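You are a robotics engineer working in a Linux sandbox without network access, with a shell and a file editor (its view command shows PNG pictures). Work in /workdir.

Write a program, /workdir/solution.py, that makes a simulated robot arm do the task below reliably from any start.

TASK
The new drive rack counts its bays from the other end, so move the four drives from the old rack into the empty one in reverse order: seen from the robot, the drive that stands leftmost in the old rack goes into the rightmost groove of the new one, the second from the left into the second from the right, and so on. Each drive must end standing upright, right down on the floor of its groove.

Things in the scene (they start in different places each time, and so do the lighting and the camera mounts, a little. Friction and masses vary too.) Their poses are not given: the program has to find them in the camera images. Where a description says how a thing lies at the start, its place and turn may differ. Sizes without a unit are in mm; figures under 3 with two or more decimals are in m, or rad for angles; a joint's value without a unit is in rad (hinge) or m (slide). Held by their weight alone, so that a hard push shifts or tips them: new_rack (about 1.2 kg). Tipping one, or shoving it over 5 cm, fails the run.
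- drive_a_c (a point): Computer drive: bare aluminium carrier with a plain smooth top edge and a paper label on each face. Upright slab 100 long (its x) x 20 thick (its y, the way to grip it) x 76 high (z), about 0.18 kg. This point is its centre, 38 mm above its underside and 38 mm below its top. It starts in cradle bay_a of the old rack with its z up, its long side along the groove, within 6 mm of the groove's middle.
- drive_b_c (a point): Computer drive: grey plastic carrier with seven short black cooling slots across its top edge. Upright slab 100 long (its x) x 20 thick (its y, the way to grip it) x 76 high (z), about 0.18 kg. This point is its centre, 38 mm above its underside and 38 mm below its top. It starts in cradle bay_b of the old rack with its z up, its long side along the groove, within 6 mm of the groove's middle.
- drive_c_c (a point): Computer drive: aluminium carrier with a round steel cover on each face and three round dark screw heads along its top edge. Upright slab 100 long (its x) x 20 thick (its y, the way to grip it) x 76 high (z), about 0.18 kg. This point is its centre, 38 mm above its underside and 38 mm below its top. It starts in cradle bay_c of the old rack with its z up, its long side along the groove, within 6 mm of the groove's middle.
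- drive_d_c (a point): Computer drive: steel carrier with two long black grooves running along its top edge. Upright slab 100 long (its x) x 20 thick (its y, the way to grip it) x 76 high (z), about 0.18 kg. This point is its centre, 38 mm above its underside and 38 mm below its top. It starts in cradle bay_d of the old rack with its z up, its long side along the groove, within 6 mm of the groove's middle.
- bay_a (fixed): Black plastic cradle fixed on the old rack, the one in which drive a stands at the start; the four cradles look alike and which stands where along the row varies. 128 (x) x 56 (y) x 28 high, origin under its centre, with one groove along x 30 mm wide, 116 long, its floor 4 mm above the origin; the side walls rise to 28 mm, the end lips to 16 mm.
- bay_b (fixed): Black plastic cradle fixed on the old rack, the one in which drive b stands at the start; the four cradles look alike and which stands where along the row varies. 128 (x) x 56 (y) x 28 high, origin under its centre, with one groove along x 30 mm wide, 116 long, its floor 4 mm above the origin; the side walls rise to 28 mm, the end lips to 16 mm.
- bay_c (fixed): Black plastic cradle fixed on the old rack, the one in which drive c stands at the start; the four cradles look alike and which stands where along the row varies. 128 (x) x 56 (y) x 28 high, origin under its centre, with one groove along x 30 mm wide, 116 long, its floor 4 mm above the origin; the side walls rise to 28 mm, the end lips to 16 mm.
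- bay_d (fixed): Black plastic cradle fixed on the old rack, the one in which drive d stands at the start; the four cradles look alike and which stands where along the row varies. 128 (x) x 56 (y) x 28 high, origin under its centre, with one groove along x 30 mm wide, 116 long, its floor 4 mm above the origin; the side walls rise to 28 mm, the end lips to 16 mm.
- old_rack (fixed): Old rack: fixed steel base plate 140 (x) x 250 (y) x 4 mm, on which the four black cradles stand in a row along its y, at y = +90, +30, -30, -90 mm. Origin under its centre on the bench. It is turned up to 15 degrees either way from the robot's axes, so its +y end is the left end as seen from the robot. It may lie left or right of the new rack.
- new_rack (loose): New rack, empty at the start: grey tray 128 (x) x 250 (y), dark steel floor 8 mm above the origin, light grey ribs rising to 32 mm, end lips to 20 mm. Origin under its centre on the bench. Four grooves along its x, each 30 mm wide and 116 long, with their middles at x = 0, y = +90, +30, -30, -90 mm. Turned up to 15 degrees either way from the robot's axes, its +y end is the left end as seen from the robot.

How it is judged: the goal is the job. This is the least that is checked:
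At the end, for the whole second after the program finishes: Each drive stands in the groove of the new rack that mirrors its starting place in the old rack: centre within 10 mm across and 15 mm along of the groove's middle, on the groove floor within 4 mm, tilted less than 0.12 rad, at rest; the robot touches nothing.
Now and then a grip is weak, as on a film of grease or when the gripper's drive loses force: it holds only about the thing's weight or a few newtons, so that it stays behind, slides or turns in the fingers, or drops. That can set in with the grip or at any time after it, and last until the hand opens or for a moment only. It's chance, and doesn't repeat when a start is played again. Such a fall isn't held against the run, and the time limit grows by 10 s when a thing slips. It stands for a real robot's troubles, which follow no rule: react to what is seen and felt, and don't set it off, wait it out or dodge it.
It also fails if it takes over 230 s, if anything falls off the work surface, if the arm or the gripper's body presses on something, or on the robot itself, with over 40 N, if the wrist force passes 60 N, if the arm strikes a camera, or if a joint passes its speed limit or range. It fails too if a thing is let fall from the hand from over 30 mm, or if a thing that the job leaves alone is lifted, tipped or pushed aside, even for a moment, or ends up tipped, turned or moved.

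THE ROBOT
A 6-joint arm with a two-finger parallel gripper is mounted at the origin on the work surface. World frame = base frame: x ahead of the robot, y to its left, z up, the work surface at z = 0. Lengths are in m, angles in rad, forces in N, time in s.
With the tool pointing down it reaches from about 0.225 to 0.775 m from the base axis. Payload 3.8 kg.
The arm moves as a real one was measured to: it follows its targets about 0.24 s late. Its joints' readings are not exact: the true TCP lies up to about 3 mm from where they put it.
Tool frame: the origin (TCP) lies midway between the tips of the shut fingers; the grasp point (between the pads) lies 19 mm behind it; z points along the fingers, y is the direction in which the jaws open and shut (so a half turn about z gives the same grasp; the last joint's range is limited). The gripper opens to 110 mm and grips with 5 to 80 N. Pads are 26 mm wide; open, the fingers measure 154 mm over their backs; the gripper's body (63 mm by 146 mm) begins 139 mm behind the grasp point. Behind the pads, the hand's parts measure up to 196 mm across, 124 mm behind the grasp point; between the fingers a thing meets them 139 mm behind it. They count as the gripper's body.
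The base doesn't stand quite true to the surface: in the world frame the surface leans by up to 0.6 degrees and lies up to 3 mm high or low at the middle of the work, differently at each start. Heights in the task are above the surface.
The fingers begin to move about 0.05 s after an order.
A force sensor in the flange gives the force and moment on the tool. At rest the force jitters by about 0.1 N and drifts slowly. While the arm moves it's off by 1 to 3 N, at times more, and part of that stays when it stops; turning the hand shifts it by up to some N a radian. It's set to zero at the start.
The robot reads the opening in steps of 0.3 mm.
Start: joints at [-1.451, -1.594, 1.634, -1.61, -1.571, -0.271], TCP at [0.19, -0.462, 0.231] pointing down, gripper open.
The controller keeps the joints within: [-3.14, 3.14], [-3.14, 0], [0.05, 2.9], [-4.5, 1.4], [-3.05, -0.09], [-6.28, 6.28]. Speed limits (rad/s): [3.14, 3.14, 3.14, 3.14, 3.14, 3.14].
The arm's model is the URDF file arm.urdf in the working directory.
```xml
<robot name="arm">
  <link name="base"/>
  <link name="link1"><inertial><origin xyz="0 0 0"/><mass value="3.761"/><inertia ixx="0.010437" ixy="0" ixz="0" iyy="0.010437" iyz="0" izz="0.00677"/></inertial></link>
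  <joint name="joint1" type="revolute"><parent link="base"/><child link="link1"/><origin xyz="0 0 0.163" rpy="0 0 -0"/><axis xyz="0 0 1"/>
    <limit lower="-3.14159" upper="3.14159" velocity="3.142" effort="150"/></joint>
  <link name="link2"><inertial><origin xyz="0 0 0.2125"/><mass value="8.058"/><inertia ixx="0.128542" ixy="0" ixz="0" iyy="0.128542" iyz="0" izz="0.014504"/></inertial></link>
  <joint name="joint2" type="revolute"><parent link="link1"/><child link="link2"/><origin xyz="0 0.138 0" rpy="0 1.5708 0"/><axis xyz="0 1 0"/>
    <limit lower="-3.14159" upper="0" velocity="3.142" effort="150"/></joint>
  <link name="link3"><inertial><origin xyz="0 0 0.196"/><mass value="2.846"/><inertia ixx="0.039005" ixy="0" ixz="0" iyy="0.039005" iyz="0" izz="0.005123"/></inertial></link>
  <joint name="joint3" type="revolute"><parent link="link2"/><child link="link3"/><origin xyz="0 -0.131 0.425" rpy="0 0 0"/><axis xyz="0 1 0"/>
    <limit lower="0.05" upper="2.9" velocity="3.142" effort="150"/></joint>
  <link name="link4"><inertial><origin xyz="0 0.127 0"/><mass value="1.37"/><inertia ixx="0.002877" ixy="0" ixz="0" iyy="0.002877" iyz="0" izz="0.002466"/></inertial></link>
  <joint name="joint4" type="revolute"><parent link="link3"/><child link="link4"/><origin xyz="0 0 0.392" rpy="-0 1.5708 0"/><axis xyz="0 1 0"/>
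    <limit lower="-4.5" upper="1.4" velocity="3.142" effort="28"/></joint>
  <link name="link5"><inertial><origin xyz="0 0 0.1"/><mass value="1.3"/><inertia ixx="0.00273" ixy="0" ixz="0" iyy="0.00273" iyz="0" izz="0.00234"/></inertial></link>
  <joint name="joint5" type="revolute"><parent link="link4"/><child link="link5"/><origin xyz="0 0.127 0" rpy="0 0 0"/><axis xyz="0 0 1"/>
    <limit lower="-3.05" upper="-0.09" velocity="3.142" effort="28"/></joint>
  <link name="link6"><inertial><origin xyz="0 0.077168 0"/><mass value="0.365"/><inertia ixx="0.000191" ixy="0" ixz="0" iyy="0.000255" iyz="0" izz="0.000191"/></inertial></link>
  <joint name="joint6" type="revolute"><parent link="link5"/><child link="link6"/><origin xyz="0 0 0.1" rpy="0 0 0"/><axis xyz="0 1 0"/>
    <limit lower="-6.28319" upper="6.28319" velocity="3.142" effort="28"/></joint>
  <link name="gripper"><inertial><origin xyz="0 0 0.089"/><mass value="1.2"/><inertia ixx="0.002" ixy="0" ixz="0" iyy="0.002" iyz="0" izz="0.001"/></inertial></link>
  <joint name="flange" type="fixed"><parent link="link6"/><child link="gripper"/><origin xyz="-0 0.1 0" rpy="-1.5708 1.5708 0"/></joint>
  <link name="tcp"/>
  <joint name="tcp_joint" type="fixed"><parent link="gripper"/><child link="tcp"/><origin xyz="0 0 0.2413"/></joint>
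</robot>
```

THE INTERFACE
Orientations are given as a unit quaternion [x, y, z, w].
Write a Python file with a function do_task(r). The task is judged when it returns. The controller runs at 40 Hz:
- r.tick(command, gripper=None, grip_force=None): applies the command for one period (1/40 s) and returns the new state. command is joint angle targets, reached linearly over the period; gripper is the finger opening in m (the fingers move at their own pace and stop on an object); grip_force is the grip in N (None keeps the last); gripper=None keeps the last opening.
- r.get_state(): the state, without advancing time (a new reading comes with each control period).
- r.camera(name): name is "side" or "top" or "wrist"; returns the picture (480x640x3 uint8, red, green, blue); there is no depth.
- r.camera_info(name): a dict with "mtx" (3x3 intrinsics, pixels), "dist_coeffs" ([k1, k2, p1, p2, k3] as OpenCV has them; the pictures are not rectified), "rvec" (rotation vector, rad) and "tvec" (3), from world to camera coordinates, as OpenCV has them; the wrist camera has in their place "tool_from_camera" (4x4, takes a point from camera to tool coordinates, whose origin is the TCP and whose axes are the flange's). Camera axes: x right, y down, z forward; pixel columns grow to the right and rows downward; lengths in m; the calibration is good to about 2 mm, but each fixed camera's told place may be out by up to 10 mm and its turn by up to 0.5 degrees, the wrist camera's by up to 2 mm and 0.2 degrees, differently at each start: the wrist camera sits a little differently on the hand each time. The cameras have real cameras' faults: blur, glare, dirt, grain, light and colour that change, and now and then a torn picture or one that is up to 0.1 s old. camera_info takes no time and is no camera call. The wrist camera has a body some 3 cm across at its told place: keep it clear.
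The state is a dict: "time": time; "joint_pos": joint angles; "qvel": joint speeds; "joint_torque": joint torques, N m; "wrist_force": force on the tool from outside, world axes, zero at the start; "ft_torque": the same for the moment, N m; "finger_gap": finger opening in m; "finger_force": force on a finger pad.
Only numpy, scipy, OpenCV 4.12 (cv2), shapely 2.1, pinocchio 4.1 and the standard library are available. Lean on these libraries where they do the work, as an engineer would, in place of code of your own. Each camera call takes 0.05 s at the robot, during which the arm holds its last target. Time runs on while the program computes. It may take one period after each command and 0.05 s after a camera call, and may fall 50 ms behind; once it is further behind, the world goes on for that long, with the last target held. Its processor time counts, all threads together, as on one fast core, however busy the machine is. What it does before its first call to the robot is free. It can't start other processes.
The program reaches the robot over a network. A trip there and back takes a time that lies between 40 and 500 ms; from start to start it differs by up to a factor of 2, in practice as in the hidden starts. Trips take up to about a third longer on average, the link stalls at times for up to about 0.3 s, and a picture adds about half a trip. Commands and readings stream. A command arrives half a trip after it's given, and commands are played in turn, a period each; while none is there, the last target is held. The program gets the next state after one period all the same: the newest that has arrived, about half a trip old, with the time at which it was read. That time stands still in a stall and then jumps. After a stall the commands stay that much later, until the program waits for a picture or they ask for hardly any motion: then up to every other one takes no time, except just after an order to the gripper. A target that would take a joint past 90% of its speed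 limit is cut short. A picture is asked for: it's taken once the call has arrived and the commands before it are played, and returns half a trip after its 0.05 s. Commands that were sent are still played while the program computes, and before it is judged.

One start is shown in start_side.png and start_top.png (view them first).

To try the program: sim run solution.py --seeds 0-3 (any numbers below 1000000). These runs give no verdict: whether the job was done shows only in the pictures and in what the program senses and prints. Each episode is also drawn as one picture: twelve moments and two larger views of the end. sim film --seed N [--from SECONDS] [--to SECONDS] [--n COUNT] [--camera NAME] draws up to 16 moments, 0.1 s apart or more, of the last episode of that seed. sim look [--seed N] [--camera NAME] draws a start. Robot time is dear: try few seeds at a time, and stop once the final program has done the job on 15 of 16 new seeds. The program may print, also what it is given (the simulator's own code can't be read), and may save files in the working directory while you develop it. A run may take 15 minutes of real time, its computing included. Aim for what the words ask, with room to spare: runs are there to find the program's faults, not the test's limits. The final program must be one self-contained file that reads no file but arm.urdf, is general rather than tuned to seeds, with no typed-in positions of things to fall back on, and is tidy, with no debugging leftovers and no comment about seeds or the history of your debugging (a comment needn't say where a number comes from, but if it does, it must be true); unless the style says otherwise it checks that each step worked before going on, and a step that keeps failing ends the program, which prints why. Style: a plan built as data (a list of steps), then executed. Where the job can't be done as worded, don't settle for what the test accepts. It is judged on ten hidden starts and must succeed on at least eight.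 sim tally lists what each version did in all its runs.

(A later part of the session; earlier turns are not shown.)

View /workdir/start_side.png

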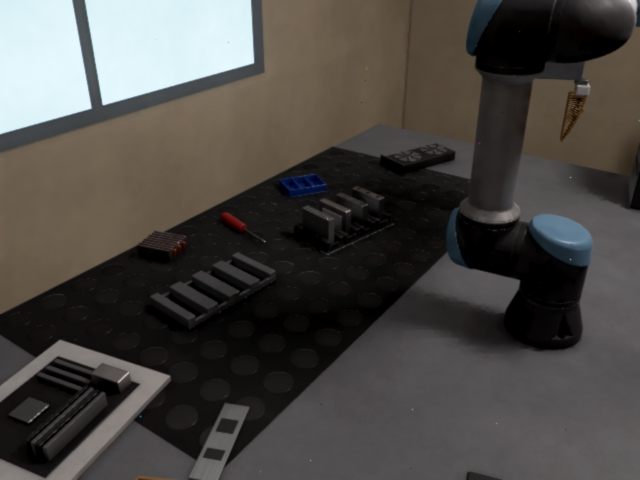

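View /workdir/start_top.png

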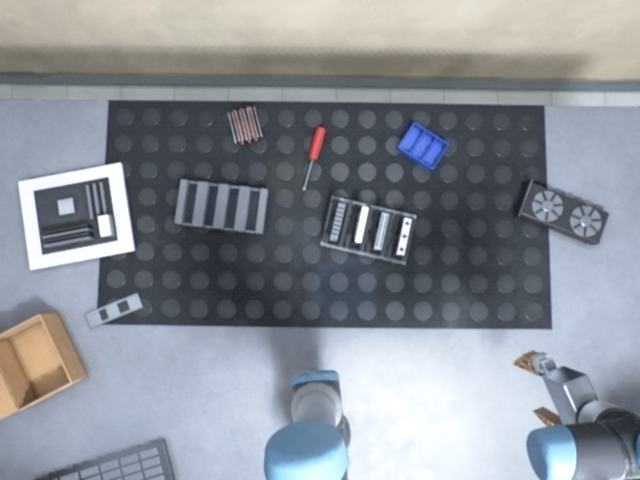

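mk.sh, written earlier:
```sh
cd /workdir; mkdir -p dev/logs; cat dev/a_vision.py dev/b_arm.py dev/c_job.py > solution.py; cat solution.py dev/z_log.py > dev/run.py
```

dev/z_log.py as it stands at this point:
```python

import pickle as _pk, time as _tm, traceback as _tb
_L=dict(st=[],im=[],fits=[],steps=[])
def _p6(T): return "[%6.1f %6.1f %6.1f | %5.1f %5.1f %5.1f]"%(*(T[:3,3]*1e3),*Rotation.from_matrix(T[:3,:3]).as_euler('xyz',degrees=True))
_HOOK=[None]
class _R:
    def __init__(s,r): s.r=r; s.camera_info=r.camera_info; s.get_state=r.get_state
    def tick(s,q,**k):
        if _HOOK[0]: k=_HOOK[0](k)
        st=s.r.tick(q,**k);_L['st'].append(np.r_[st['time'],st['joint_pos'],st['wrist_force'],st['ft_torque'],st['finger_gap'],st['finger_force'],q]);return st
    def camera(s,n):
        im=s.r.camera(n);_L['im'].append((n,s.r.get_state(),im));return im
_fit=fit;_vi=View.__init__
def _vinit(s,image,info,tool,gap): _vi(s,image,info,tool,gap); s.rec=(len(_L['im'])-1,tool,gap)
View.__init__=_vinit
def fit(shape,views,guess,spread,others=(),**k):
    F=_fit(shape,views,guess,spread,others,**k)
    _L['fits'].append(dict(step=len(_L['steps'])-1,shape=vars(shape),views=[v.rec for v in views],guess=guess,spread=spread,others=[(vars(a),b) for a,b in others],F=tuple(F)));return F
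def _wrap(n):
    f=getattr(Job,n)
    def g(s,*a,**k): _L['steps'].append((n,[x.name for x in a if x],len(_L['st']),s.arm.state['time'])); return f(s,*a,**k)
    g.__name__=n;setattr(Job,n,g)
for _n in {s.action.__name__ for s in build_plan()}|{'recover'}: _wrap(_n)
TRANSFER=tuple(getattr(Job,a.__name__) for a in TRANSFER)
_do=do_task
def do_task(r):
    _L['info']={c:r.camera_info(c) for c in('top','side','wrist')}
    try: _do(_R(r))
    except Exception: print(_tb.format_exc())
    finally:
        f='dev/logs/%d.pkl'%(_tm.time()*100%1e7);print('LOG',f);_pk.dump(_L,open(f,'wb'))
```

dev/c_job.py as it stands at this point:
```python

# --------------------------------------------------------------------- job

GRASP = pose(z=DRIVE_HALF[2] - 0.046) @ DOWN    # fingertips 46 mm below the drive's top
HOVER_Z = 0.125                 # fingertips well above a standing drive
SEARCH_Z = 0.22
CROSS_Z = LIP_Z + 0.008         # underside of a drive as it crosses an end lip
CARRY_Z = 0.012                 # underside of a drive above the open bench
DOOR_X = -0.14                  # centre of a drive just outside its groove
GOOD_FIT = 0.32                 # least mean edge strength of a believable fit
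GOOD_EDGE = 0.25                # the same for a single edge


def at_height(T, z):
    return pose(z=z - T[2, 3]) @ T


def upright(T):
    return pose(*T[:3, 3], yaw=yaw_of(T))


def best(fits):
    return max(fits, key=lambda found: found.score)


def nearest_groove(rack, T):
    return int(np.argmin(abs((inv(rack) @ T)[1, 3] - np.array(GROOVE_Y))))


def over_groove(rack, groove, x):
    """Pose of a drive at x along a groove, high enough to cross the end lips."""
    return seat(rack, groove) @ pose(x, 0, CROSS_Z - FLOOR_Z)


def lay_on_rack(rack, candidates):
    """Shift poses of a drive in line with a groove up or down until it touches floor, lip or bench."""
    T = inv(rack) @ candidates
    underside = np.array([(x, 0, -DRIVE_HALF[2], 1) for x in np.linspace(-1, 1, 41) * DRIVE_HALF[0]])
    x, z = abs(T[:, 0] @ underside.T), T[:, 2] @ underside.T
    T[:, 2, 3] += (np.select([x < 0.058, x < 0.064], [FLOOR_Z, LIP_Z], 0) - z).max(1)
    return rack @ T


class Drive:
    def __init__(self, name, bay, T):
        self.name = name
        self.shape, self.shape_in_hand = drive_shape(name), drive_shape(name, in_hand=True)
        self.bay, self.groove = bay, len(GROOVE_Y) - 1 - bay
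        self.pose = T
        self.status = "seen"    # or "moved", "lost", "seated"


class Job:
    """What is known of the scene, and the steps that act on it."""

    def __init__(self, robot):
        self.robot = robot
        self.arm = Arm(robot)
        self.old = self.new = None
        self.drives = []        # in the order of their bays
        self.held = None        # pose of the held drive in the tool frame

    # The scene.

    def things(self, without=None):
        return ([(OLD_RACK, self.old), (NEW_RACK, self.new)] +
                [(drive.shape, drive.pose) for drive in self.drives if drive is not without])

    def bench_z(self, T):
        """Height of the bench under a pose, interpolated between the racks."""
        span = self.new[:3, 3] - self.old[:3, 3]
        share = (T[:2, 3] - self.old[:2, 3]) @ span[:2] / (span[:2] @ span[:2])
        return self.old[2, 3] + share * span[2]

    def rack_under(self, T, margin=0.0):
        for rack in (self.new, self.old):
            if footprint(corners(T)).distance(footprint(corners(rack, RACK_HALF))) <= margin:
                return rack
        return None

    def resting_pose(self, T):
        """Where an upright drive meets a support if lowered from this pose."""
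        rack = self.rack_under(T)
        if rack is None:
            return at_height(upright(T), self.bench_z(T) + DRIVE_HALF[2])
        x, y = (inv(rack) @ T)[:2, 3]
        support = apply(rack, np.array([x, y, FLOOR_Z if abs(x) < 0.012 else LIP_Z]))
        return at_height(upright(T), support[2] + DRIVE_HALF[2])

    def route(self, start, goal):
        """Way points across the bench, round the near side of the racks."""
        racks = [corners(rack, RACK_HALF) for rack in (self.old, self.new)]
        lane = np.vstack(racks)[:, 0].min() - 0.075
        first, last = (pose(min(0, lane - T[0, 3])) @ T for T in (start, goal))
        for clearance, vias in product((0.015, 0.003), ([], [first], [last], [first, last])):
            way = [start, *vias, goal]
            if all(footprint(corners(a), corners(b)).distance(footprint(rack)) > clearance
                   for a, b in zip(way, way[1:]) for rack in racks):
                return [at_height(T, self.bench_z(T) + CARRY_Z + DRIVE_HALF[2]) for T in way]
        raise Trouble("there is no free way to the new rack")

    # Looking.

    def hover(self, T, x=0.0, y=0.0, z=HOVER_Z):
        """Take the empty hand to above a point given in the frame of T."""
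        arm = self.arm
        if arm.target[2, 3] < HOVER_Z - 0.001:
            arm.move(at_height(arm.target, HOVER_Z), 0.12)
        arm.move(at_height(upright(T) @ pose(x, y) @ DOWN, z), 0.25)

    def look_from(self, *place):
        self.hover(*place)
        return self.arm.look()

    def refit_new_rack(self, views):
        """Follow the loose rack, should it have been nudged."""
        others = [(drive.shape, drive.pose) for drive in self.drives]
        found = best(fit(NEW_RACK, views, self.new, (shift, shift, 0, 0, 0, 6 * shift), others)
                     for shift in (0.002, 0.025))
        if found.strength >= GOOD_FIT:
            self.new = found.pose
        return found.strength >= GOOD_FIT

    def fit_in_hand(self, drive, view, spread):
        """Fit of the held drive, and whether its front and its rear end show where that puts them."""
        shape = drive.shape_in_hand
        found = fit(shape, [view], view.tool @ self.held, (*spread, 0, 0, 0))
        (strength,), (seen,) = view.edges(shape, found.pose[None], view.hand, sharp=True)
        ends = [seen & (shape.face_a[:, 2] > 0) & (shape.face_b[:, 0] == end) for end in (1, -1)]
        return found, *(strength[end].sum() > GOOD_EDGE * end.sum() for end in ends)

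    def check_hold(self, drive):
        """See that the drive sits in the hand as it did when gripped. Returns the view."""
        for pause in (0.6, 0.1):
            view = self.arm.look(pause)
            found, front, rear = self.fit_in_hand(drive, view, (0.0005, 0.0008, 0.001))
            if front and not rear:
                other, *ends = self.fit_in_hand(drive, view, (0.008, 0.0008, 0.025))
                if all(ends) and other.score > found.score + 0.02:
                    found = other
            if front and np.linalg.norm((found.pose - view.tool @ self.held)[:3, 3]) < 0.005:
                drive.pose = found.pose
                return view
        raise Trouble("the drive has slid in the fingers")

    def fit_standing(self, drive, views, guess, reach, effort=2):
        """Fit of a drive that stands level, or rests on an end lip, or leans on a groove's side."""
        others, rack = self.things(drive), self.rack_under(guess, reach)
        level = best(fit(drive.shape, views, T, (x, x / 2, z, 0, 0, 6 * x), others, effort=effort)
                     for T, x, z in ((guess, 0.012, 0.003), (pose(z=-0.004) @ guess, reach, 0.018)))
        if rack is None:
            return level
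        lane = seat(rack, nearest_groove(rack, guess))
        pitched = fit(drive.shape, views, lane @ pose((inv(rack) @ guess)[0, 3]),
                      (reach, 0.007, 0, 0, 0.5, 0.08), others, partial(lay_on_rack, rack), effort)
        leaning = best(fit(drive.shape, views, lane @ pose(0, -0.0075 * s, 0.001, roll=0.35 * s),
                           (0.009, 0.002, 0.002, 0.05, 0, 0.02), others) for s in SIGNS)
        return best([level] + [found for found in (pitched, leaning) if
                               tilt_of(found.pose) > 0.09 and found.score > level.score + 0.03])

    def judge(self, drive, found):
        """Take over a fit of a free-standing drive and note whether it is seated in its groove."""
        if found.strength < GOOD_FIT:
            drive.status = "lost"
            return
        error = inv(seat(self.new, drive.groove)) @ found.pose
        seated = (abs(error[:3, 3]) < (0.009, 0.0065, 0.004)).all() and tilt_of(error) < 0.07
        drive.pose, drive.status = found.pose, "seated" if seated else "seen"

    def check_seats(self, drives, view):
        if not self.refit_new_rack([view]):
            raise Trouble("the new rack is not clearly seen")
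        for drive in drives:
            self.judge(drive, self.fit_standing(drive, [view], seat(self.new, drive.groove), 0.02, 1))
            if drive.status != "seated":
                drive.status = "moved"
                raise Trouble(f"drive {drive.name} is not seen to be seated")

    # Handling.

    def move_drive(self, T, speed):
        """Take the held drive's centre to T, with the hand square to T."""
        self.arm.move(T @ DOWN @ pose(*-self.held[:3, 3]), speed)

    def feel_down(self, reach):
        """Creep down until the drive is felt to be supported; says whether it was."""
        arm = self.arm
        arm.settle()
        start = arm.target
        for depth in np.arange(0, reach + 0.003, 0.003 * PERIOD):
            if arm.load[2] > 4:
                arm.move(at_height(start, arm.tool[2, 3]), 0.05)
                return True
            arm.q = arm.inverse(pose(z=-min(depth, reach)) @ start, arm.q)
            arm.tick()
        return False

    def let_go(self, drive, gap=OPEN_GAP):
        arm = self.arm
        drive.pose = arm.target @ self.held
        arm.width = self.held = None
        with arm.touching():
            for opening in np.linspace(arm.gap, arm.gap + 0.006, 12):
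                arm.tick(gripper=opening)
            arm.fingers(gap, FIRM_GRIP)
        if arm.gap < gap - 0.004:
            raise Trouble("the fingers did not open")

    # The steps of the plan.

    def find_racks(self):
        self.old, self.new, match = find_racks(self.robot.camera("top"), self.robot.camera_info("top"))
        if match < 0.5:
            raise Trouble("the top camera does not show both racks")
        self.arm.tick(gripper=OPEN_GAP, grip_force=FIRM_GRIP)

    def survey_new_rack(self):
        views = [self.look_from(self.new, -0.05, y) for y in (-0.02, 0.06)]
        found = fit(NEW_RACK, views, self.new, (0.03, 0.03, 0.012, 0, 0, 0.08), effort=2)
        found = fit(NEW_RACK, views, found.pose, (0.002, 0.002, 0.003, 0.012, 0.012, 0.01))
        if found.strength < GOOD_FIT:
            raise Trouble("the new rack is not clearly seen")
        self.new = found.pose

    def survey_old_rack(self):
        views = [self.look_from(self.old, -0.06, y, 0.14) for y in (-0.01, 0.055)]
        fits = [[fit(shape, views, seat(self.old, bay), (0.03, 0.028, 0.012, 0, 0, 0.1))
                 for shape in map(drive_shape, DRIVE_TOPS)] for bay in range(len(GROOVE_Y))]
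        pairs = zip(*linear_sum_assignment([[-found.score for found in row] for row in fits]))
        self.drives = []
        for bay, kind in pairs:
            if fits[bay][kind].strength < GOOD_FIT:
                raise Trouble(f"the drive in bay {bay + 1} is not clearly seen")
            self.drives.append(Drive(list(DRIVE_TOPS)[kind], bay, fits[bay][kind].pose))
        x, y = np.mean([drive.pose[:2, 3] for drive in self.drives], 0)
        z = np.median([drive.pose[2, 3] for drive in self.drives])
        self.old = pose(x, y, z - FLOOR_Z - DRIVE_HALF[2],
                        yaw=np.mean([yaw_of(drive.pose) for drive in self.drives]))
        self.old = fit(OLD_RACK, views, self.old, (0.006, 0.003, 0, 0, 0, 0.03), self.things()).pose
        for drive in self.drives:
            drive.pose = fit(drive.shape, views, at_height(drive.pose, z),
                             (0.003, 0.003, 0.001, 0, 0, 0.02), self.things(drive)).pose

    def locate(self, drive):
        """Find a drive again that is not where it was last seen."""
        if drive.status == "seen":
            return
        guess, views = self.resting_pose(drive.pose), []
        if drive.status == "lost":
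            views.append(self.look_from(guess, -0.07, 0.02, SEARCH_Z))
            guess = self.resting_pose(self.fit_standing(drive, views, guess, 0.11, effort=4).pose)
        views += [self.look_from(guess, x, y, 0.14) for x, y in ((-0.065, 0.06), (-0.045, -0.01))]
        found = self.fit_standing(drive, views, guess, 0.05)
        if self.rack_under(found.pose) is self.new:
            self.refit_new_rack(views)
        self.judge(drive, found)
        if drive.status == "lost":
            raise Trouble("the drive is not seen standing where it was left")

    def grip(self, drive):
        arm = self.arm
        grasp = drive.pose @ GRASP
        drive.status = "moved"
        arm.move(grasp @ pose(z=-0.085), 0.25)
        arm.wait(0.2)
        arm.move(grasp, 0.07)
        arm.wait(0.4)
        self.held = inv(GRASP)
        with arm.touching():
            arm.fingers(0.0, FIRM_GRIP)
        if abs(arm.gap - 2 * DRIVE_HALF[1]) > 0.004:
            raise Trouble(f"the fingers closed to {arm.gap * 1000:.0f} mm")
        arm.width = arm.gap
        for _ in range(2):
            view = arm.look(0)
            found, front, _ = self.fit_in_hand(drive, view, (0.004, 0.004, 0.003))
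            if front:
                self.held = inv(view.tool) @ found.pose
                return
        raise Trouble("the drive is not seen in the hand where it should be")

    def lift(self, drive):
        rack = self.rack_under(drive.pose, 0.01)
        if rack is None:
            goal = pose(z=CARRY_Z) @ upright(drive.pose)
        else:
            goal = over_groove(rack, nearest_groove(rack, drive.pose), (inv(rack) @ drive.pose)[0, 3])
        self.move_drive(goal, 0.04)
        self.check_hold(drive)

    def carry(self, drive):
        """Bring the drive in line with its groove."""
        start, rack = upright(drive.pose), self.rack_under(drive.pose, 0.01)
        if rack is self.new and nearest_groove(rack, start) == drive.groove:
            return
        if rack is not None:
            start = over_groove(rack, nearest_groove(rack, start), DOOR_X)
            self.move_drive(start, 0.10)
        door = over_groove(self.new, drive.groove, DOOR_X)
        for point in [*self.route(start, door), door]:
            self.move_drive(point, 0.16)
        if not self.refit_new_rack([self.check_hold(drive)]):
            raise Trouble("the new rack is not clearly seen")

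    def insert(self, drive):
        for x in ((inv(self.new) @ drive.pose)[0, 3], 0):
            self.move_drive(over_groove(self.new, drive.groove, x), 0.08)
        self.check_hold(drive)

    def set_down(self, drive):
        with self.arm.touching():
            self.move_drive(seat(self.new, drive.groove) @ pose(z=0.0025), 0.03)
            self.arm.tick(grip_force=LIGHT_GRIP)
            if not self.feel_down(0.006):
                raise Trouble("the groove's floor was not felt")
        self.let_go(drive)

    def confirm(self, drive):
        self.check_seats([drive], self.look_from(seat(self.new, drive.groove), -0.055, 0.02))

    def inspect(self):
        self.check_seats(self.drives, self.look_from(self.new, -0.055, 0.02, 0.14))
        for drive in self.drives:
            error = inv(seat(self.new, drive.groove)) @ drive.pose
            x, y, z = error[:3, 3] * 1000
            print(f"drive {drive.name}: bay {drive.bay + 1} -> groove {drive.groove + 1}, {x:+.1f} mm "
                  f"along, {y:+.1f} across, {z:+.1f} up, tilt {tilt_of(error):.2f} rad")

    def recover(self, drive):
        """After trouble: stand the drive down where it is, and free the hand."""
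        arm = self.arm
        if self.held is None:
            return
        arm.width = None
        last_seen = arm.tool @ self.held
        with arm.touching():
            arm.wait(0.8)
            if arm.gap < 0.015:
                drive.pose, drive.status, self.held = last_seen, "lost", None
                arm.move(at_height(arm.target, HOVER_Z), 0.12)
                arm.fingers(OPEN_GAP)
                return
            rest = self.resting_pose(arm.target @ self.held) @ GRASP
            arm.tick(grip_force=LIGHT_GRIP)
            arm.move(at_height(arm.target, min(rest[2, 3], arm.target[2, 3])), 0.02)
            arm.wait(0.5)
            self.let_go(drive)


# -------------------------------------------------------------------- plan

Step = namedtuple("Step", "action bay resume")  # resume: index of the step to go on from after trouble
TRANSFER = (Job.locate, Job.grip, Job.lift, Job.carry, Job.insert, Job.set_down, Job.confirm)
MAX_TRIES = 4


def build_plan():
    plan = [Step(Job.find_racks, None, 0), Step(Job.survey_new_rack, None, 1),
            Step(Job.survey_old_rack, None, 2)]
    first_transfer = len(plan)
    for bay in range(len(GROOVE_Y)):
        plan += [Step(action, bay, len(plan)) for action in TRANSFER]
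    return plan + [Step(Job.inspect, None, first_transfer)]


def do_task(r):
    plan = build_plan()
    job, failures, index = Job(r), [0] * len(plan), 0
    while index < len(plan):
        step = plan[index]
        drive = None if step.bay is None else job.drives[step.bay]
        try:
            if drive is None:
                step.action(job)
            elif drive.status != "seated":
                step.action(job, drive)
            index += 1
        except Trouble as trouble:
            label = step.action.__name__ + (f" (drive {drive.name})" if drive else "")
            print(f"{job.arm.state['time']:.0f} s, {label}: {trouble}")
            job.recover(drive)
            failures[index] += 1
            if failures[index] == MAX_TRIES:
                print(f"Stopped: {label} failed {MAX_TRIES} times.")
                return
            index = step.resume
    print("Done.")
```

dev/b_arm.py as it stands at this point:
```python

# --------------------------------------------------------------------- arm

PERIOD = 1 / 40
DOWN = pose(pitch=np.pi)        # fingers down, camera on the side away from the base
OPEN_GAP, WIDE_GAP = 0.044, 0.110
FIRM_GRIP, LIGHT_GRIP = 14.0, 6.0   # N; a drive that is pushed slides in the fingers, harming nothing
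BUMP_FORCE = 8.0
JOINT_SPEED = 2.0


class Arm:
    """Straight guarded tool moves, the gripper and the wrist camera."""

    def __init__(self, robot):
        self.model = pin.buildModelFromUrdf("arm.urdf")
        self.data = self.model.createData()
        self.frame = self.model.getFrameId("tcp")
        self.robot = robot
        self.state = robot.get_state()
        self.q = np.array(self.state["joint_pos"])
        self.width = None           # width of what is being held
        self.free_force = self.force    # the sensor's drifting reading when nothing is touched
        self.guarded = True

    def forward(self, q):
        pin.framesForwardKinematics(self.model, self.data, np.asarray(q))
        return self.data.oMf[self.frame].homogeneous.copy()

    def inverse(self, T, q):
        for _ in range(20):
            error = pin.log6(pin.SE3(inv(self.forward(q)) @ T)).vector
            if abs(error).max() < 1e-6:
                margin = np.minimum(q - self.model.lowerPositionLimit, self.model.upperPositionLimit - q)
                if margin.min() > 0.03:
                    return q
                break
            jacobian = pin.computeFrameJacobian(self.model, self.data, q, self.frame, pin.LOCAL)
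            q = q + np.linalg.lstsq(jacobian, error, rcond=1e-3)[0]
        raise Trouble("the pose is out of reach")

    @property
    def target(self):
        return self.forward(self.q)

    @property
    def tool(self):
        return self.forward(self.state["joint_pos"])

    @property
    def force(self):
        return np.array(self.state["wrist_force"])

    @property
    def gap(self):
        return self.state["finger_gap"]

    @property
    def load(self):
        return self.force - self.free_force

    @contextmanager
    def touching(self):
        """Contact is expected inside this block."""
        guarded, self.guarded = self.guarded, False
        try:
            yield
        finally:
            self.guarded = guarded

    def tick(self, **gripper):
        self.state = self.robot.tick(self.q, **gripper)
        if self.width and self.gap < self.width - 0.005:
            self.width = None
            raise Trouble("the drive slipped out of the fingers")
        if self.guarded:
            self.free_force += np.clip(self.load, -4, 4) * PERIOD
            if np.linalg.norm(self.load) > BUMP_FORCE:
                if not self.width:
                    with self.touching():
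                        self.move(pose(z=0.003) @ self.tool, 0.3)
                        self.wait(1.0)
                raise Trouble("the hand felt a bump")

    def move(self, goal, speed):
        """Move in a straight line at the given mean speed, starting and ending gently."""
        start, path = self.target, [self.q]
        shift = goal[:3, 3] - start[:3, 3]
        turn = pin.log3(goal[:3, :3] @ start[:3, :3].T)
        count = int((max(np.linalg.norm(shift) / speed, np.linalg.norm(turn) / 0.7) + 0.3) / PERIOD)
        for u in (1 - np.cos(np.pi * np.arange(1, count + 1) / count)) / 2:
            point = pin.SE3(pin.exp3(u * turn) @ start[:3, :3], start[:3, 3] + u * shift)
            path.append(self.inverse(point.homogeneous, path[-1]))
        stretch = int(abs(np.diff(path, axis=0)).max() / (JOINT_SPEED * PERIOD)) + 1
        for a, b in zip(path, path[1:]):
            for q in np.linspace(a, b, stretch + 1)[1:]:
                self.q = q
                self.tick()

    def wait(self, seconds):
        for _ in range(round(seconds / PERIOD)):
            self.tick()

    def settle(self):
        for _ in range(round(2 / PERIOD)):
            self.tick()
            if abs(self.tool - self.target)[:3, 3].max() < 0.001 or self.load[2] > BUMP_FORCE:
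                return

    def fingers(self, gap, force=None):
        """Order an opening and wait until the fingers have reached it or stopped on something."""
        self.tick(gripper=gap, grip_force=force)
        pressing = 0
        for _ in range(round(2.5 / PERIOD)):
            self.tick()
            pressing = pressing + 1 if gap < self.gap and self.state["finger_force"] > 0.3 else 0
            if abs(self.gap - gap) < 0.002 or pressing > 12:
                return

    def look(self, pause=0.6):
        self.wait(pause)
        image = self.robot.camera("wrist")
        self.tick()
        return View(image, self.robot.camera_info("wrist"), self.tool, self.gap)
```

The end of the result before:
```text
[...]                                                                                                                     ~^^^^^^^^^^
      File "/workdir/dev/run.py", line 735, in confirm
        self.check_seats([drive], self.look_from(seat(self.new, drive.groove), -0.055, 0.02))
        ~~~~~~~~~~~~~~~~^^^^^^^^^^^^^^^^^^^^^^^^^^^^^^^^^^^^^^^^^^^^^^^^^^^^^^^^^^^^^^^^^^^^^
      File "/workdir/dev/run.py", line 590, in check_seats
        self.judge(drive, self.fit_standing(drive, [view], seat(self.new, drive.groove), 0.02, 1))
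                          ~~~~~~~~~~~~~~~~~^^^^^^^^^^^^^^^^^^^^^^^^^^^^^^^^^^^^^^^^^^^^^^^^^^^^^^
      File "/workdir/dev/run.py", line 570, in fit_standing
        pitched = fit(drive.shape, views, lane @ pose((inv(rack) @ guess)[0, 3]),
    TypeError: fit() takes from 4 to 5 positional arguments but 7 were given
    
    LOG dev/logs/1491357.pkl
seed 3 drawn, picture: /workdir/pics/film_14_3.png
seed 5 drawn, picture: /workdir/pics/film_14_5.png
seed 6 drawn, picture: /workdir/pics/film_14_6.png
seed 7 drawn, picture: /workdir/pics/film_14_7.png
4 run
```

```bash
cd /workdir; sed -i 's/others=(),\*\*k):/others=(),*a,**k):/; s/spread,others,\*\*k)$/spread,others,*a,**k)/' dev/z_log.py; grep -n "fit(" dev/z_log.py; sh dev/mk.sh; python3 dev/show.py 1491360 st 33 39 10; echo; python3 dev/show.py 1492159 st 30 38 12;  sim run dev/run.py --seeds 5-8
```

```text
16:def fit(shape,views,guess,spread,others=(),*a,**k):
17:    F=_fit(shape,views,guess,spread,others,*a,**k)
33.11 [414.7 168.   52.9] cz 53.1 [-2.6 -0.1 -2.9] [-0.01  0.07  0.01] gap 19.2 f 14.0
33.33 [414.7 168.   52.9] cz 49.2 [-2.5 -0.3 -3. ] [-0.03  0.06  0.  ] gap 19.2 f 14.0
33.60 [414.7 168.   52.9] cz 41.6 [-2.8 -0.3 -3.2] [-0.02  0.05  0.01] gap 19.2 f 14.0
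33.86 [414.8 168.1  51.7] cz 36.2 [-1.9  0.7 -3. ] [-0.    0.05  0.  ] gap 19.2 f 14.0
34.08 [414.8 168.1  47.2] cz 35.6 [-0.7  0.2 -2.9] [-0.01  0.04 -0.01] gap 19.2 f 14.0
34.36 [414.9 168.1  39.9] cz 35.6 [-1.3  0.6 -2.4] [0.   0.05 0.  ] gap 19.2 f 14.0
34.61 [414.9 168.1  36.3] cz 35.6 [-1.1 -0.  -2. ] [-0.03 -0.01  0.01] gap 19.6 f 6.0
34.83 [415.1 168.1  35.8] cz 34.8 [-1.3 -0.1  0.2] [-0.14  0.11  0.01] gap 19.6 f 6.0
35.11 [415.1 168.1  35.7] cz 34.1 [-1.3 -0.3  0.1] [-0.16  0.12  0.  ] gap 19.6 f 6.0
35.36 [415.1 168.1  35.3] cz 33.3 [-1.8 -0.5  0.4] [-0.17  0.09  0.01] gap 19.6 f 6.0
35.60 [415.1 168.1  34.7] cz 33.6 [-1.6 -0.7  0.5] [-0.18  0.08  0.01] gap 19.6 f 6.0
35.86 [415.1 168.1  33.9] cz 35.0 [-0.9 -0.8  0.4] [-0.15  0.07  0.01] gap 19.6 f 6.0
36.11 [415.1 168.1  33.3] cz 35.0 [-1.1 -0.5  0. ] [-0.15  0.04 -0.01] gap 19.6 f 6.0
36.36 [415.  168.1  34.2] cz 35.0 [-2.1  0.6 -3. ] [0.   0.07 0.  ] gap 19.9 f 4.6
36.61 [415.1 168.1  34.9] cz 35.0 [-1.6  0.6 -0.6] [-0.    0.06  0.  ] gap 24.8 f 0.0
36.86 [415.1 168.1  35. ] cz 37.1 [-1.5  0.2 -0.6] [-0.01  0.06  0.01] gap 44.0 f 0.0
37.09 [415.1 168.1  35. ] cz 58.5 [-1.5  0.5 -0.7] [-0.01  0.06  0.  ] gap 44.0 f 0.0
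37.36 [415.  168.1  35.3] cz 91.9 [-1.   0.  -0.5] [-0.    0.06  0.  ] gap 44.0 f 0.0
37.60 [415.  168.1  44.5] cz 118.7 [-1.8 -1.1 -1.6] [-0.04  0.06  0.  ] gap 44.0 f 0.0
37.86 [415.3 168.2  69.9] cz 125.0 [-2.   0.  -1.6] [0.01 0.06 0.01] gap 44.0 f 0.0
38.10 [415.5 168.2  99.1] cz 125.0 [-1.8  0.3 -1.4] [-0.01  0.05  0.  ] gap 44.0 f 0.0
38.36 [415.2 168.2 119.6] cz 125.0 [-1.6  0.1 -0.9] [-0.04 -0.   -0.01] gap 44.0 f 0.0
38.60 [402.2 175.5 124.2] cz 125.0 [-0.9 -0.6 -0. ] [-0.07 -0.04  0.02] gap 44.0 f 0.0
38.83 [376.2 190.3 125. ] cz 125.0 [-1.8 -0.  -1.2] [0.07 0.12 0.  ] gap 44.0 f 0.0

30.48 [ 622.  -341.8   56.3] cz 56.5 [-6.2 -0.5 -1. ] [-0.01  0.16  0.16] gap 19.2 f 14.0
30.84 [ 622.  -341.8   56.3] cz 51.9 [-6.1 -0.2 -1.2] [-0.03  0.17  0.16] gap 19.2 f 14.0
31.18 [ 622.  -341.8   55.8] cz 42.9 [-6.5 -0.6 -0.6] [-0.02  0.18  0.17] gap 19.2 f 14.0
31.49 [ 622.  -341.8   51.4] cz 39.0 [-6.4 -0.4 -1.4] [-0.03  0.18  0.15] gap 19.2 f 14.0
31.78 [ 621.9 -341.7   43.6] cz 39.0 [-6.1 -1.4 -1.3] [-0.06  0.16  0.12] gap 19.2 f 14.0
32.10 [ 621.9 -341.7   39.4] cz 38.8 [-6.2 -0.3  1.7] [0.07 0.22 0.14] gap 19.6 f 6.0
32.39 [ 622.  -341.8   39.1] cz 37.9 [-6.2 -0.5  1.6] [0.09 0.15 0.14] gap 19.6 f 6.0
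32.68 [ 622.1 -341.8   38.7] cz 37.0 [-6.4 -0.5  1.1] [0.09 0.14 0.14] gap 19.6 f 6.0
32.98 [ 622.  -341.8   37.9] cz 36.1 [-5.6  0.1  1.2] [0.09 0.16 0.13] gap 19.6 f 6.0
33.30 [ 622.  -341.8   37. ] cz 35.2 [-6.3 -0.3  1.5] [0.08 0.16 0.13] gap 19.6 f 6.0
33.59 [ 622.  -341.7   36.1] cz 34.3 [-5.8 -1.   1.4] [0.07 0.12 0.12] gap 19.6 f 6.0
33.89 [ 622.  -341.7   35.2] cz 33.4 [-5.4 -0.8  2. ] [0.1  0.13 0.12] gap 19.6 f 6.0
34.20 [ 622.  -341.7   34.3] cz 33.0 [-5.1 -0.6  1.4] [0.1 0.1 0.1] gap 19.6 f 6.0
34.48 [ 622.1 -341.7   33.4] cz 33.0 [-5.   0.2  1.6] [0.09 0.11 0.1 ] gap 19.6 f 6.0
34.78 [ 622.  -341.7   33.1] cz 33.0 [-5.5  0.1  0.9] [0.1  0.14 0.13] gap 19.6 f 6.0
35.09 [ 622.  -341.7   33.1] cz 33.0 [-5.5  0.1  0.9] [0.09 0.14 0.14] gap 19.6 f 6.0
35.39 [ 622.  -341.7   33.1] cz 33.0 [-5.9 -0.2  0.8] [0.08 0.16 0.13] gap 19.6 f 6.0
35.70 [ 622.  -341.7   33.1] cz 33.0 [-5.6 -0.   1. ] [0.11 0.15 0.14] gap 19.6 f 6.0
35.99 [ 622.  -341.7   33.1] cz 33.0 [-5.6  0.1  0.9] [0.09 0.15 0.14] gap 19.6 f 6.0
36.27 [ 622.  -341.7   33.1] cz 33.0 [-5.6  0.3  1.2] [0.09 0.15 0.14] gap 19.6 f 6.0
36.57 [ 622.  -341.7   33.1] cz 33.0 [-5.6  0.1  0.8] [0.08 0.14 0.13] gap 19.6 f 6.0
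36.88 [ 622.1 -341.7   33.1] cz 33.0 [-5.6  0.2  0.6] [0.08 0.15 0.15] gap 19.6 f 6.0
37.18 [ 622.  -341.8   33. ] cz 33.0 [-5.6 -0.4  0.3] [-0.03  0.15  0.14] gap 23.1 f 0.0
37.48 [ 622.  -341.8   33. ] cz 35.0 [-6.  -0.4  0.1] [-0.02  0.17  0.12] gap 43.7 f 0.0
37.79 [ 622.  -341.8   33. ] cz 62.2 [-5.4 -0.4 -0.3] [-0.02  0.16  0.15] gap 44.0 f 0.0
seed 5: ran (143.03 s, 9.04 s of it while the program computed)
  peaks (forces smoothed over 0.04 s; joint_speed as a share of its limit): {'wrist_N': 14.04, 'joint_speed': 0.3}
  printed:
    48 s, lift (drive d): the drive has slid in the fingers
    drive c: bay 1 -> groove 4, +0.2 mm along, -1.0 across, -2.6 up, tilt 0.00 rad
    drive d: bay 2 -> groove 3, +0.4 mm along, -0.2 across, +0.1 up, tilt 0.00 rad
    drive b: bay 3 -> groove 2, +1.1 mm along, -0.2 across, +0.1 up, tilt 0.00 rad
    drive a: bay 4 -> groove 1, -0.0 mm along, -0.1 across, -0.9 up, tilt 0.00 rad
    Done.
    LOG dev/logs/1500538.pkl
seed 6: ran (116.67 s, 8.01 s of it while the program computed)
  peaks (forces smoothed over 0.04 s; joint_speed as a share of its limit): {'wrist_N': 11.42, 'joint_speed': 0.2}
  printed:
    drive a: bay 1 -> groove 4, -0.9 mm along, +1.2 across, +2.1 up, tilt 0.00 rad
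    drive b: bay 2 -> groove 3, +0.8 mm along, -0.9 across, -0.4 up, tilt 0.00 rad
    drive d: bay 3 -> groove 2, +0.3 mm along, +0.0 across, -0.6 up, tilt 0.00 rad
    drive c: bay 4 -> groove 1, -0.1 mm along, +0.2 across, -0.8 up, tilt 0.00 rad
    Done.
    LOG dev/logs/1499949.pkl
seed 7: ran (125.81 s, 7.8 s of it while the program computed)
  peaks (forces smoothed over 0.04 s; joint_speed as a share of its limit): {'wrist_N': 14.18, 'joint_speed': 0.35}
  printed:
    drive b: bay 1 -> groove 4, -0.2 mm along, -0.5 across, -0.4 up, tilt 0.00 rad
    drive d: bay 2 -> groove 3, +0.2 mm along, -0.0 across, -1.2 up, tilt 0.00 rad
    drive a: bay 3 -> groove 2, -0.4 mm along, +0.6 across, +1.7 up, tilt 0.00 rad
    drive c: bay 4 -> groove 1, +1.2 mm along, +0.8 across, -0.8 up, tilt 0.00 rad
    Done.
    LOG dev/logs/1499129.pkl
seed 8: ran (136.63 s, 8.62 s of it while the program computed)
  peaks (forces smoothed over 0.04 s; joint_speed as a share of its limit): {'wrist_N': 12.68, 'joint_speed': 0.28}
  printed:
    41 s, confirm (drive a): drive a is not seen to be seated
    drive a: bay 1 -> groove 4, -0.1 mm along, +1.1 across, +2.3 up, tilt 0.00 rad
    drive b: bay 2 -> groove 3, +0.8 mm along, -1.2 across, -0.7 up, tilt 0.00 rad
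    drive c: bay 3 -> groove 2, +0.6 mm along, -0.3 across, +0.2 up, tilt 0.00 rad
    drive d: bay 4 -> groove 1, +0.2 mm along, -0.1 across, -1.3 up, tilt 0.00 rad
    Done.
    LOG dev/logs/1500497.pkl
seed 5 drawn, picture: /workdir/pics/film_18_5.png
seed 6 drawn, picture: /workdir/pics/film_18_6.png
seed 7 drawn, picture: /workdir/pics/film_18_7.png
seed 8 drawn, picture: /workdir/pics/film_18_8.png
4 run
```

View /workdir/pics/film_18_8.png

```bash
cd /workdir; python3 dev/show.py 1500497 fits 14 50;  python3 dev/show.py 1500538 fits 40 62; python3 dev/show.py 1500538 st 44 52 14
```

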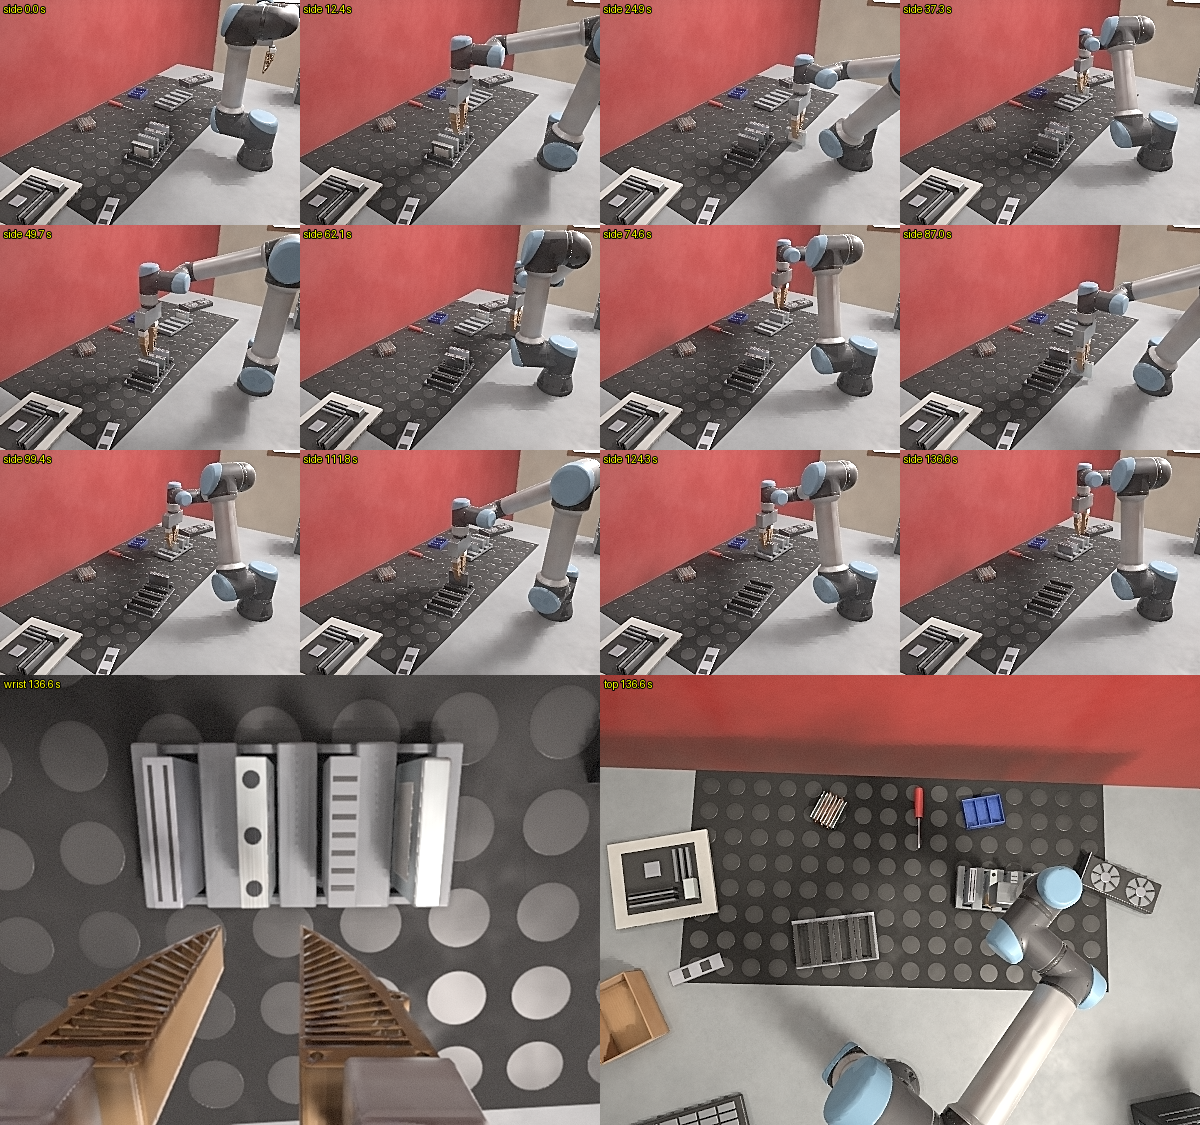

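```text
18.0 lift ['a']
      drive [ 411.3  276.8   63.9 |  -0.0   0.0   7.9] [   0.0    0.0    0.1 |  -0.0   0.0  -0.0] 0.23 0.46
      drive [ 410.7  277.0   61.2 |  -0.0   0.0   7.9] [  -0.6    0.3   -2.6 |  -0.0   0.0  -0.0] 0.27 0.51
20.3 carry ['a']
      drive [ 445.2 -381.6   62.5 |   0.3  -0.2  -3.9] [   0.0    0.5    0.0 |   0.0   0.0  -0.0] 0.24 0.47
      new [ 591.7 -302.0   -2.5 |   0.3  -0.2  -4.0] [   0.4   -0.3    0.0 |  -0.0   0.0  -0.0] 0.13 0.62
      new [ 591.7 -302.0   -2.5 |   0.3  -0.2  -4.0] [   0.4   -0.3    0.0 |  -0.0   0.0  -0.0] 0.13 0.62
29.9 insert ['a']
      drive [ 585.1 -391.9   62.9 |   0.3  -0.1  -4.0] [   0.0    0.1    0.0 |  -0.0   0.0  -0.0] 0.29 0.55
33.9 set_down ['a']
38.0 confirm ['a']
      new [ 591.1 -301.9   -2.5 |   0.3  -0.2  -4.0] [  -0.6    0.0    0.0 |  -0.0   0.0   0.0] 0.42 0.61
      new [ 591.1 -301.9   -2.5 |   0.3  -0.2  -4.0] [  -0.6    0.0    0.0 |  -0.0   0.0   0.0] 0.42 0.61
      drive [ 584.8 -391.7   45.5 |   0.3  -0.2  -4.3] [   0.1    0.2    2.4 |   0.0   0.0  -0.3] 0.31 0.59
      drive [ 586.0 -391.8   49.4 |   0.3  -0.2  -4.4] [   1.3    0.2   10.3 |   0.0   0.0  -0.4] 0.34 0.63
      drive [ 576.5 -391.2   58.4 |   0.3  20.7  -4.2] [  -8.2    0.3   15.3 |  -0.0  20.9  -0.3] 0.34 0.63
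      drive [ 585.7 -384.1   45.2 | -16.9  -0.2  -4.0] [   0.5   -0.0    1.1 |   2.9   0.0  -0.1] 0.14 0.30
      drive [ 584.8 -401.3   45.5 |  19.3  -0.2  -4.0] [   0.7   -1.2    2.0 |  -1.0   0.0  -0.0] 0.21 0.39
40.9 recover ['a']
40.9 locate ['a']
      drive [ 584.7 -392.0   43.5 |   0.0   0.0  -4.4] [  -1.3   -0.3    0.4 |   0.0   0.0   0.0] 0.27 0.48
      drive [ 584.7 -392.0   43.5 |   0.0   0.0  -4.4] [  -1.3   -0.3    4.4 |   0.0   0.0   0.0] 0.27 0.48
      drive [ 584.1 -391.9   44.0 |   0.3   0.9  -4.2] [  -1.9    0.0    1.0 |  -0.0   1.1  -0.2] 0.27 0.48
      drive [ 586.1 -384.6   43.4 | -18.9  -0.1  -3.7] [   0.9    0.2   -0.7 |   0.9   0.0   0.2] 0.01 0.16
      drive [ 582.5 -396.7   42.8 |  18.2  -0.0  -4.3] [  -1.9    2.0   -2.0 |  -2.1   0.0  -0.4] 0.02 0.17
      new [ 591.3 -302.1   -2.5 |   0.3  -0.2  -4.0] [   0.3   -0.1    0.0 |  -0.0   0.0  -0.1] 0.44 0.67
      new [ 591.3 -302.1   -2.5 |   0.3  -0.2  -4.0] [   0.3   -0.1    0.0 |  -0.0   0.0  -0.1] 0.44 0.67
45.3 locate ['b']
45.3 grip ['b']
      drive [ 422.3  215.7   43.4 |   0.0  -0.0   7.5] [  -0.4   -0.3   -0.5 |   0.0   0.0   0.0] 0.25 0.47
44.8 lift ['d']
      drive [ 497.5 -170.5   57.7 |   0.0   0.0  -6.6] [  -0.5   -0.2   -0.9 |   0.0   0.0  -0.0] -0.06 0.05
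      drive [ 498.3 -171.0   59.6 |   0.0   0.0  -6.6] [   0.3   -0.7    1.0 |   0.0   0.0   0.0] -0.06 0.05
47.9 recover ['d']
51.5 locate ['d']
      drive [ 498.2 -171.2   38.4 |   0.0   0.0  -6.8] [   0.2   -0.9   -0.3 |   0.0   0.0  -0.2] 0.42 0.64
      drive [ 498.2 -171.2   38.5 |   0.0   0.0  -6.8] [   0.2   -0.9    3.8 |   0.0   0.0  -0.1] 0.42 0.64
      drive [ 498.2 -171.2   38.8 |   0.0   0.2  -6.8] [   0.1   -0.9    0.1 |  -0.0   0.2  -0.1] 0.42 0.64
      drive [ 500.8 -163.9   40.4 | -22.9   0.1  -6.5] [  -1.4   -1.0    0.4 |  -2.8   0.0   0.2] 0.00 0.15
      drive [ 499.1 -176.2   38.2 |  17.2   0.1  -6.8] [  -1.7    1.1   -2.0 |  -2.9   0.0  -0.2] 0.09 0.25
56.6 grip ['d']
      drive [ 498.1 -173.2   40.4 |  -0.0  -0.0  -6.8] [   0.0   -2.0    1.8 |  -0.0   0.0   0.0] 0.31 0.56
61.5 lift ['d']
      drive [ 498.2 -170.3   58.6 |   0.0   0.0  -6.6] [  -0.0    0.0   -0.0 |   0.0   0.0  -0.0] 0.29 0.54
44.02 [ 498.3 -169.5   31.1] cz 31.0 [-2.9 -2.8  1.8] [-0.11  0.29 -0.15] gap 19.2 f 14.0
45.16 [ 498.3 -169.4   31.1] cz 34.7 [-2.2 -2.9  1.6] [-0.09  0.22 -0.14] gap 19.2 f 14.0
45.50 [ 498.3 -169.4   31.2] cz 47.2 [-1.9 -3.1  0.1] [-0.13  0.05 -0.15] gap 19.2 f 14.0
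45.84 [ 498.4 -169.2   36. ] cz 50.1 [-1.3 -2.9 -0.9] [-0.18  0.13 -0.12] gap 19.2 f 14.0
46.18 [ 499.  -168.8   46.4] cz 50.1 [-1.2 -2.6 -0.9] [-0.19  0.1  -0.1 ] gap 19.2 f 14.0
48.14 [ 499.2 -168.6   50. ] cz 50.1 [-1.9 -3.3 -2.1] [-0.18  0.13 -0.12] gap 19.2 f 14.0
48.49 [ 499.2 -168.6   50. ] cz 50.1 [-1.7 -3.6 -2.2] [-0.19  0.13 -0.13] gap 19.2 f 14.0
48.85 [ 499.2 -168.6   50. ] cz 50.1 [-1.8 -3.  -2.2] [-0.19  0.13 -0.13] gap 19.2 f 14.0
49.21 [ 499.2 -168.6   50. ] cz 47.1 [-1.5 -3.5 -2.2] [-0.2   0.14 -0.13] gap 19.2 f 14.0
49.57 [ 499.3 -168.7   49.9] cz 39.2 [-3.  -3.4  1.7] [-0.15  0.49 -0.14] gap 19.6 f 6.0
49.91 [ 499.9 -169.2   47.2] cz 32.2 [-3.6 -2.9 13.2] [-0.16  0.57 -0.15] gap 19.6 f 6.0
50.26 [ 500.1 -169.2   39.9] cz 30.7 [-2.5 -3.3 13.1] [-0.11  0.12 -0.16] gap 19.9 f 6.0
50.60 [ 500.1 -169.1   33.6] cz 30.7 [-1.8 -2.3 12.2] [ 0.02  0.08 -0.12] gap 19.9 f 6.0
50.93 [ 500.1 -169.2   31.9] cz 30.7 [-3.  -2.3 13.5] [ 0.15  0.32 -0.12] gap 19.9 f 6.0
51.31 [ 499.3 -168.7   30.8] cz 30.7 [-2.  -3.4 -0.2] [-0.19  0.13 -0.12] gap 22.8 f 0.0
51.66 [ 499.3 -168.7   30.7] cz 31.8 [-1.8 -2.9  0.3] [-0.19  0.12 -0.12] gap 43.7 f 0.0
```

```bash
cd /workdir; python3 - <<'E'
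def rep(s,a,b):
    assert a in s,a
    return s.replace(a,b)
s=open('dev/c_job.py').read()
s=rep(s,"def check_seats(self, drives, view):\n        if not self.refit_new_rack([view]):","def check_seats(self, drives, views):\n        if not self.refit_new_rack(views):")
s=rep(s,"self.fit_standing(drive, [view], seat","self.fit_standing(drive, views, seat")
s=rep(s,"self.check_seats([drive], self.look_from(seat(self.new, drive.groove), -0.055, 0.02))","self.check_seats([drive], [self.look_from(seat(self.new, drive.groove), -0.055, 0.02)])")
s=rep(s,"self.check_seats(self.drives, self.look_from(self.new, -0.055, 0.02, 0.14))","self.check_seats(self.drives, self.stereo(self.new))")
s=rep(s,"views += [self.look_from(guess, x, y, 0.14) for x, y in ((-0.065, 0.06), (-0.045, -0.01))]","views += self.stereo(guess)")
s=rep(s,"    def refit_new_rack(",'''    def stereo(self, T):
        return [self.look_from(T, x, y, 0.14) for x, y in ((-0.065, 0.06), (-0.045, -0.01))]

    def refit_new_rack(''')
s=rep(s,"        arm.move(at_height(upright(T) @ pose(x, y) @ DOWN, z), 0.25)","        goal = at_height(upright(T) @ pose(x, y) @ DOWN, z)\n        goal[:2, 3] *= max(1, MIN_REACH / np.linalg.norm(goal[:2, 3]))\n        arm.move(goal, 0.25)")
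s=rep(s,'''        start = arm.target
        for depth in np.arange(0, reach + 0.003, 0.003 * PERIOD):
            if arm.load[2] > 4:
                arm.move(at_height(start, arm.tool[2, 3]), 0.05)
                return True
''','''        start, supported = arm.target, 0
        for depth in np.arange(0, reach + 0.003, 0.003 * PERIOD):
            supported = supported + 1 if arm.load[2] > 2.2 else 0
            if supported > 5:
                return True
''')
s=rep(s,"def let_go(self, drive, gap=OPEN_GAP):","def let_go(self, drive):");s=rep(s,"arm.fingers(gap, FIRM_GRIP)\n        if arm.gap < gap -","arm.fingers(OPEN_GAP, FIRM_GRIP)\n        if arm.gap < OPEN_GAP -")
s=rep(s,"MAX_TRIES = 4","MAX_TRIES = 5")
a=s.index("def do_task")
s=s[:a]+'''def execute(plan, job):
    failures, index = [0] * len(plan), 0
    while index < len(plan):
        step = plan[index]
        drive = None if step.bay is None else job.drives[step.bay]
        try:
            if drive is None:
                step.action(job)
            elif drive.status != "seated":
                step.action(job, drive)
            index += 1
        except Trouble as trouble:
            label = step.action.__name__ + (f" (drive {drive.name})" if drive else "")
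            print(f"{job.arm.state['time']:.0f} s, {label}: {trouble}")
            job.recover(drive)
            failures[index] += 1
            if failures[index] == MAX_TRIES:
                raise Trouble(f"{label} failed {MAX_TRIES} times: {trouble}") from None
            index = step.resume


def do_task(r):
    try:
        execute(build_plan(), Job(r))
        print("Done: all four drives stand in the new rack, in reverse order.")
    except Trouble as trouble:
        print(f"Stopped: {trouble}")
'''
open('dev/c_job.py','w').write(s)
s=open('dev/b_arm.py').read()
s=rep(s,"OPEN_GAP, WIDE_GAP = 0.044, 0.110","OPEN_GAP = 0.044                # leaves the fingers room between neighbouring drives\nMIN_REACH = 0.24")
s=rep(s,"        self.guarded = True\n","        self.guarded = True\n        self.slack = 0              # periods for which the grip has been without force\n")
s=rep(s,'''        if self.guarded:
''','''        if self.guarded:
            self.slack = self.slack + 1 if self.width and self.state["finger_force"] < 2.5 else 0
            if self.slack > 8:
                raise Trouble("the grip has lost its force")
''')
open('dev/b_arm.py','w').write(s)
E
cat > dev/inj.py <<'E'

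_EV=EVENTS
_S=dict(n=0)
def _hook(k):
    if _S['n']>0:
        _S['n']-=1
        if k.get('gripper') is not None: _S['n']=0
        elif _S['n']==0: k=dict(k,gripper=0.0)
        return k
    if _EV and _L['steps']:
        name,who,t0,t=_L['steps'][-1]
        if name==_EV[0][0] and who!=_S.get('who') and len(_L['st'])-t0==int(_EV[0][1]*40):
            e=_EV.pop(0);_S['who']=who;_S['n']=int(e[2]*40);print('INJECT',e,who,round(t+e[1],1));return dict(k,gripper=0.0208)
    return k
_HOOK[0]=_hook
E
sh dev/mk.sh
(cat dev/run.py; sed "s/EVENTS/[('carry',0.2,0.5),('carry',0.9,1.2),('carry',3.3,1.0),('insert',1.0,0.5)]/" dev/inj.py) > dev/i1.py
(cat dev/run.py; sed "s/EVENTS/[('insert',1.5,1.5),('carry',0.7,0.4),('insert',0.3,0.4),('insert',1.1,1.5)]/" dev/inj.py) > dev/i2.py
sim run dev/i1.py --seeds 9; sim run dev/i2.py --seeds 10
```

```text
seed 9: ran (190.32 s, 14.63 s of it while the program computed)
  peaks (forces smoothed over 0.04 s; joint_speed as a share of its limit): {'wrist_N': 13.77, 'joint_speed': 0.3}
  printed:
    INJECT ('carry', 0.2, 0.5) ['a'] 21.0
    22 s, carry (drive a): the grip has lost its force
    29 s, locate (drive a): the drive is not seen standing where it was left
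    INJECT ('carry', 0.9, 1.2) ['c'] 68.8
    70 s, carry (drive c): the grip has lost its force
    INJECT ('carry', 3.3, 1.0) ['d'] 112.3
    113 s, carry (drive d): the grip has lost its force
    INJECT ('insert', 1.0, 0.5) ['b'] 158.5
    159 s, insert (drive b): the grip has lost its force
    drive a: bay 1 -> groove 4, +0.8 mm along, -0.8 across, -1.9 up, tilt 0.00 rad
    drive c: bay 2 -> groove 3, +1.9 mm along, +0.0 across, -0.5 up, tilt 0.00 rad
    drive d: bay 3 -> groove 2, +0.9 mm along, +0.4 across, -0.2 up, tilt 0.00 rad
    drive b: bay 4 -> groove 1, -1.1 mm along, +2.2 across, -0.9 up, tilt 0.00 rad
    Done: all four drives stand in the new rack, in reverse order.
    LOG dev/logs/1599818.pkl
seed 9 drawn, picture: /workdir/pics/film_19_9.png
1 run
seed 10: ran (198.54 s, 14.85 s of it while the program computed)
  peaks (forces smoothed over 0.04 s; joint_speed as a share of its limit): {'wrist_N': 13.93, 'joint_speed': 0.31}
  printed:
    INJECT ('insert', 1.5, 1.5) ['d'] 28.8
    30 s, insert (drive d): the grip has lost its force
    INJECT ('carry', 0.7, 0.4) ['b'] 62.3
    63 s, carry (drive b): the grip has lost its force
    INJECT ('insert', 0.3, 0.4) ['a'] 110.6
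    111 s, insert (drive a): the grip has lost its force
    134 s, confirm (drive a): drive a is not seen to be seated
    INJECT ('insert', 1.1, 1.5) ['c'] 153.5
    154 s, insert (drive c): the grip has lost its force
    168 s, grip (drive c): the drive is not seen in the hand where it should be
    drive d: bay 1 -> groove 4, +0.5 mm along, -0.5 across, -1.5 up, tilt 0.00 rad
    drive b: bay 2 -> groove 3, +0.4 mm along, +0.1 across, -0.4 up, tilt 0.00 rad
    drive a: bay 3 -> groove 2, -1.4 mm along, +0.5 across, +0.5 up, tilt 0.00 rad
    drive c: bay 4 -> groove 1, +0.6 mm along, +0.1 across, -0.4 up, tilt 0.00 rad
    Done: all four drives stand in the new rack, in reverse order.
    LOG dev/logs/1610562.pkl
seed 10 drawn, picture: /workdir/pics/film_20_10.png
1 run
```

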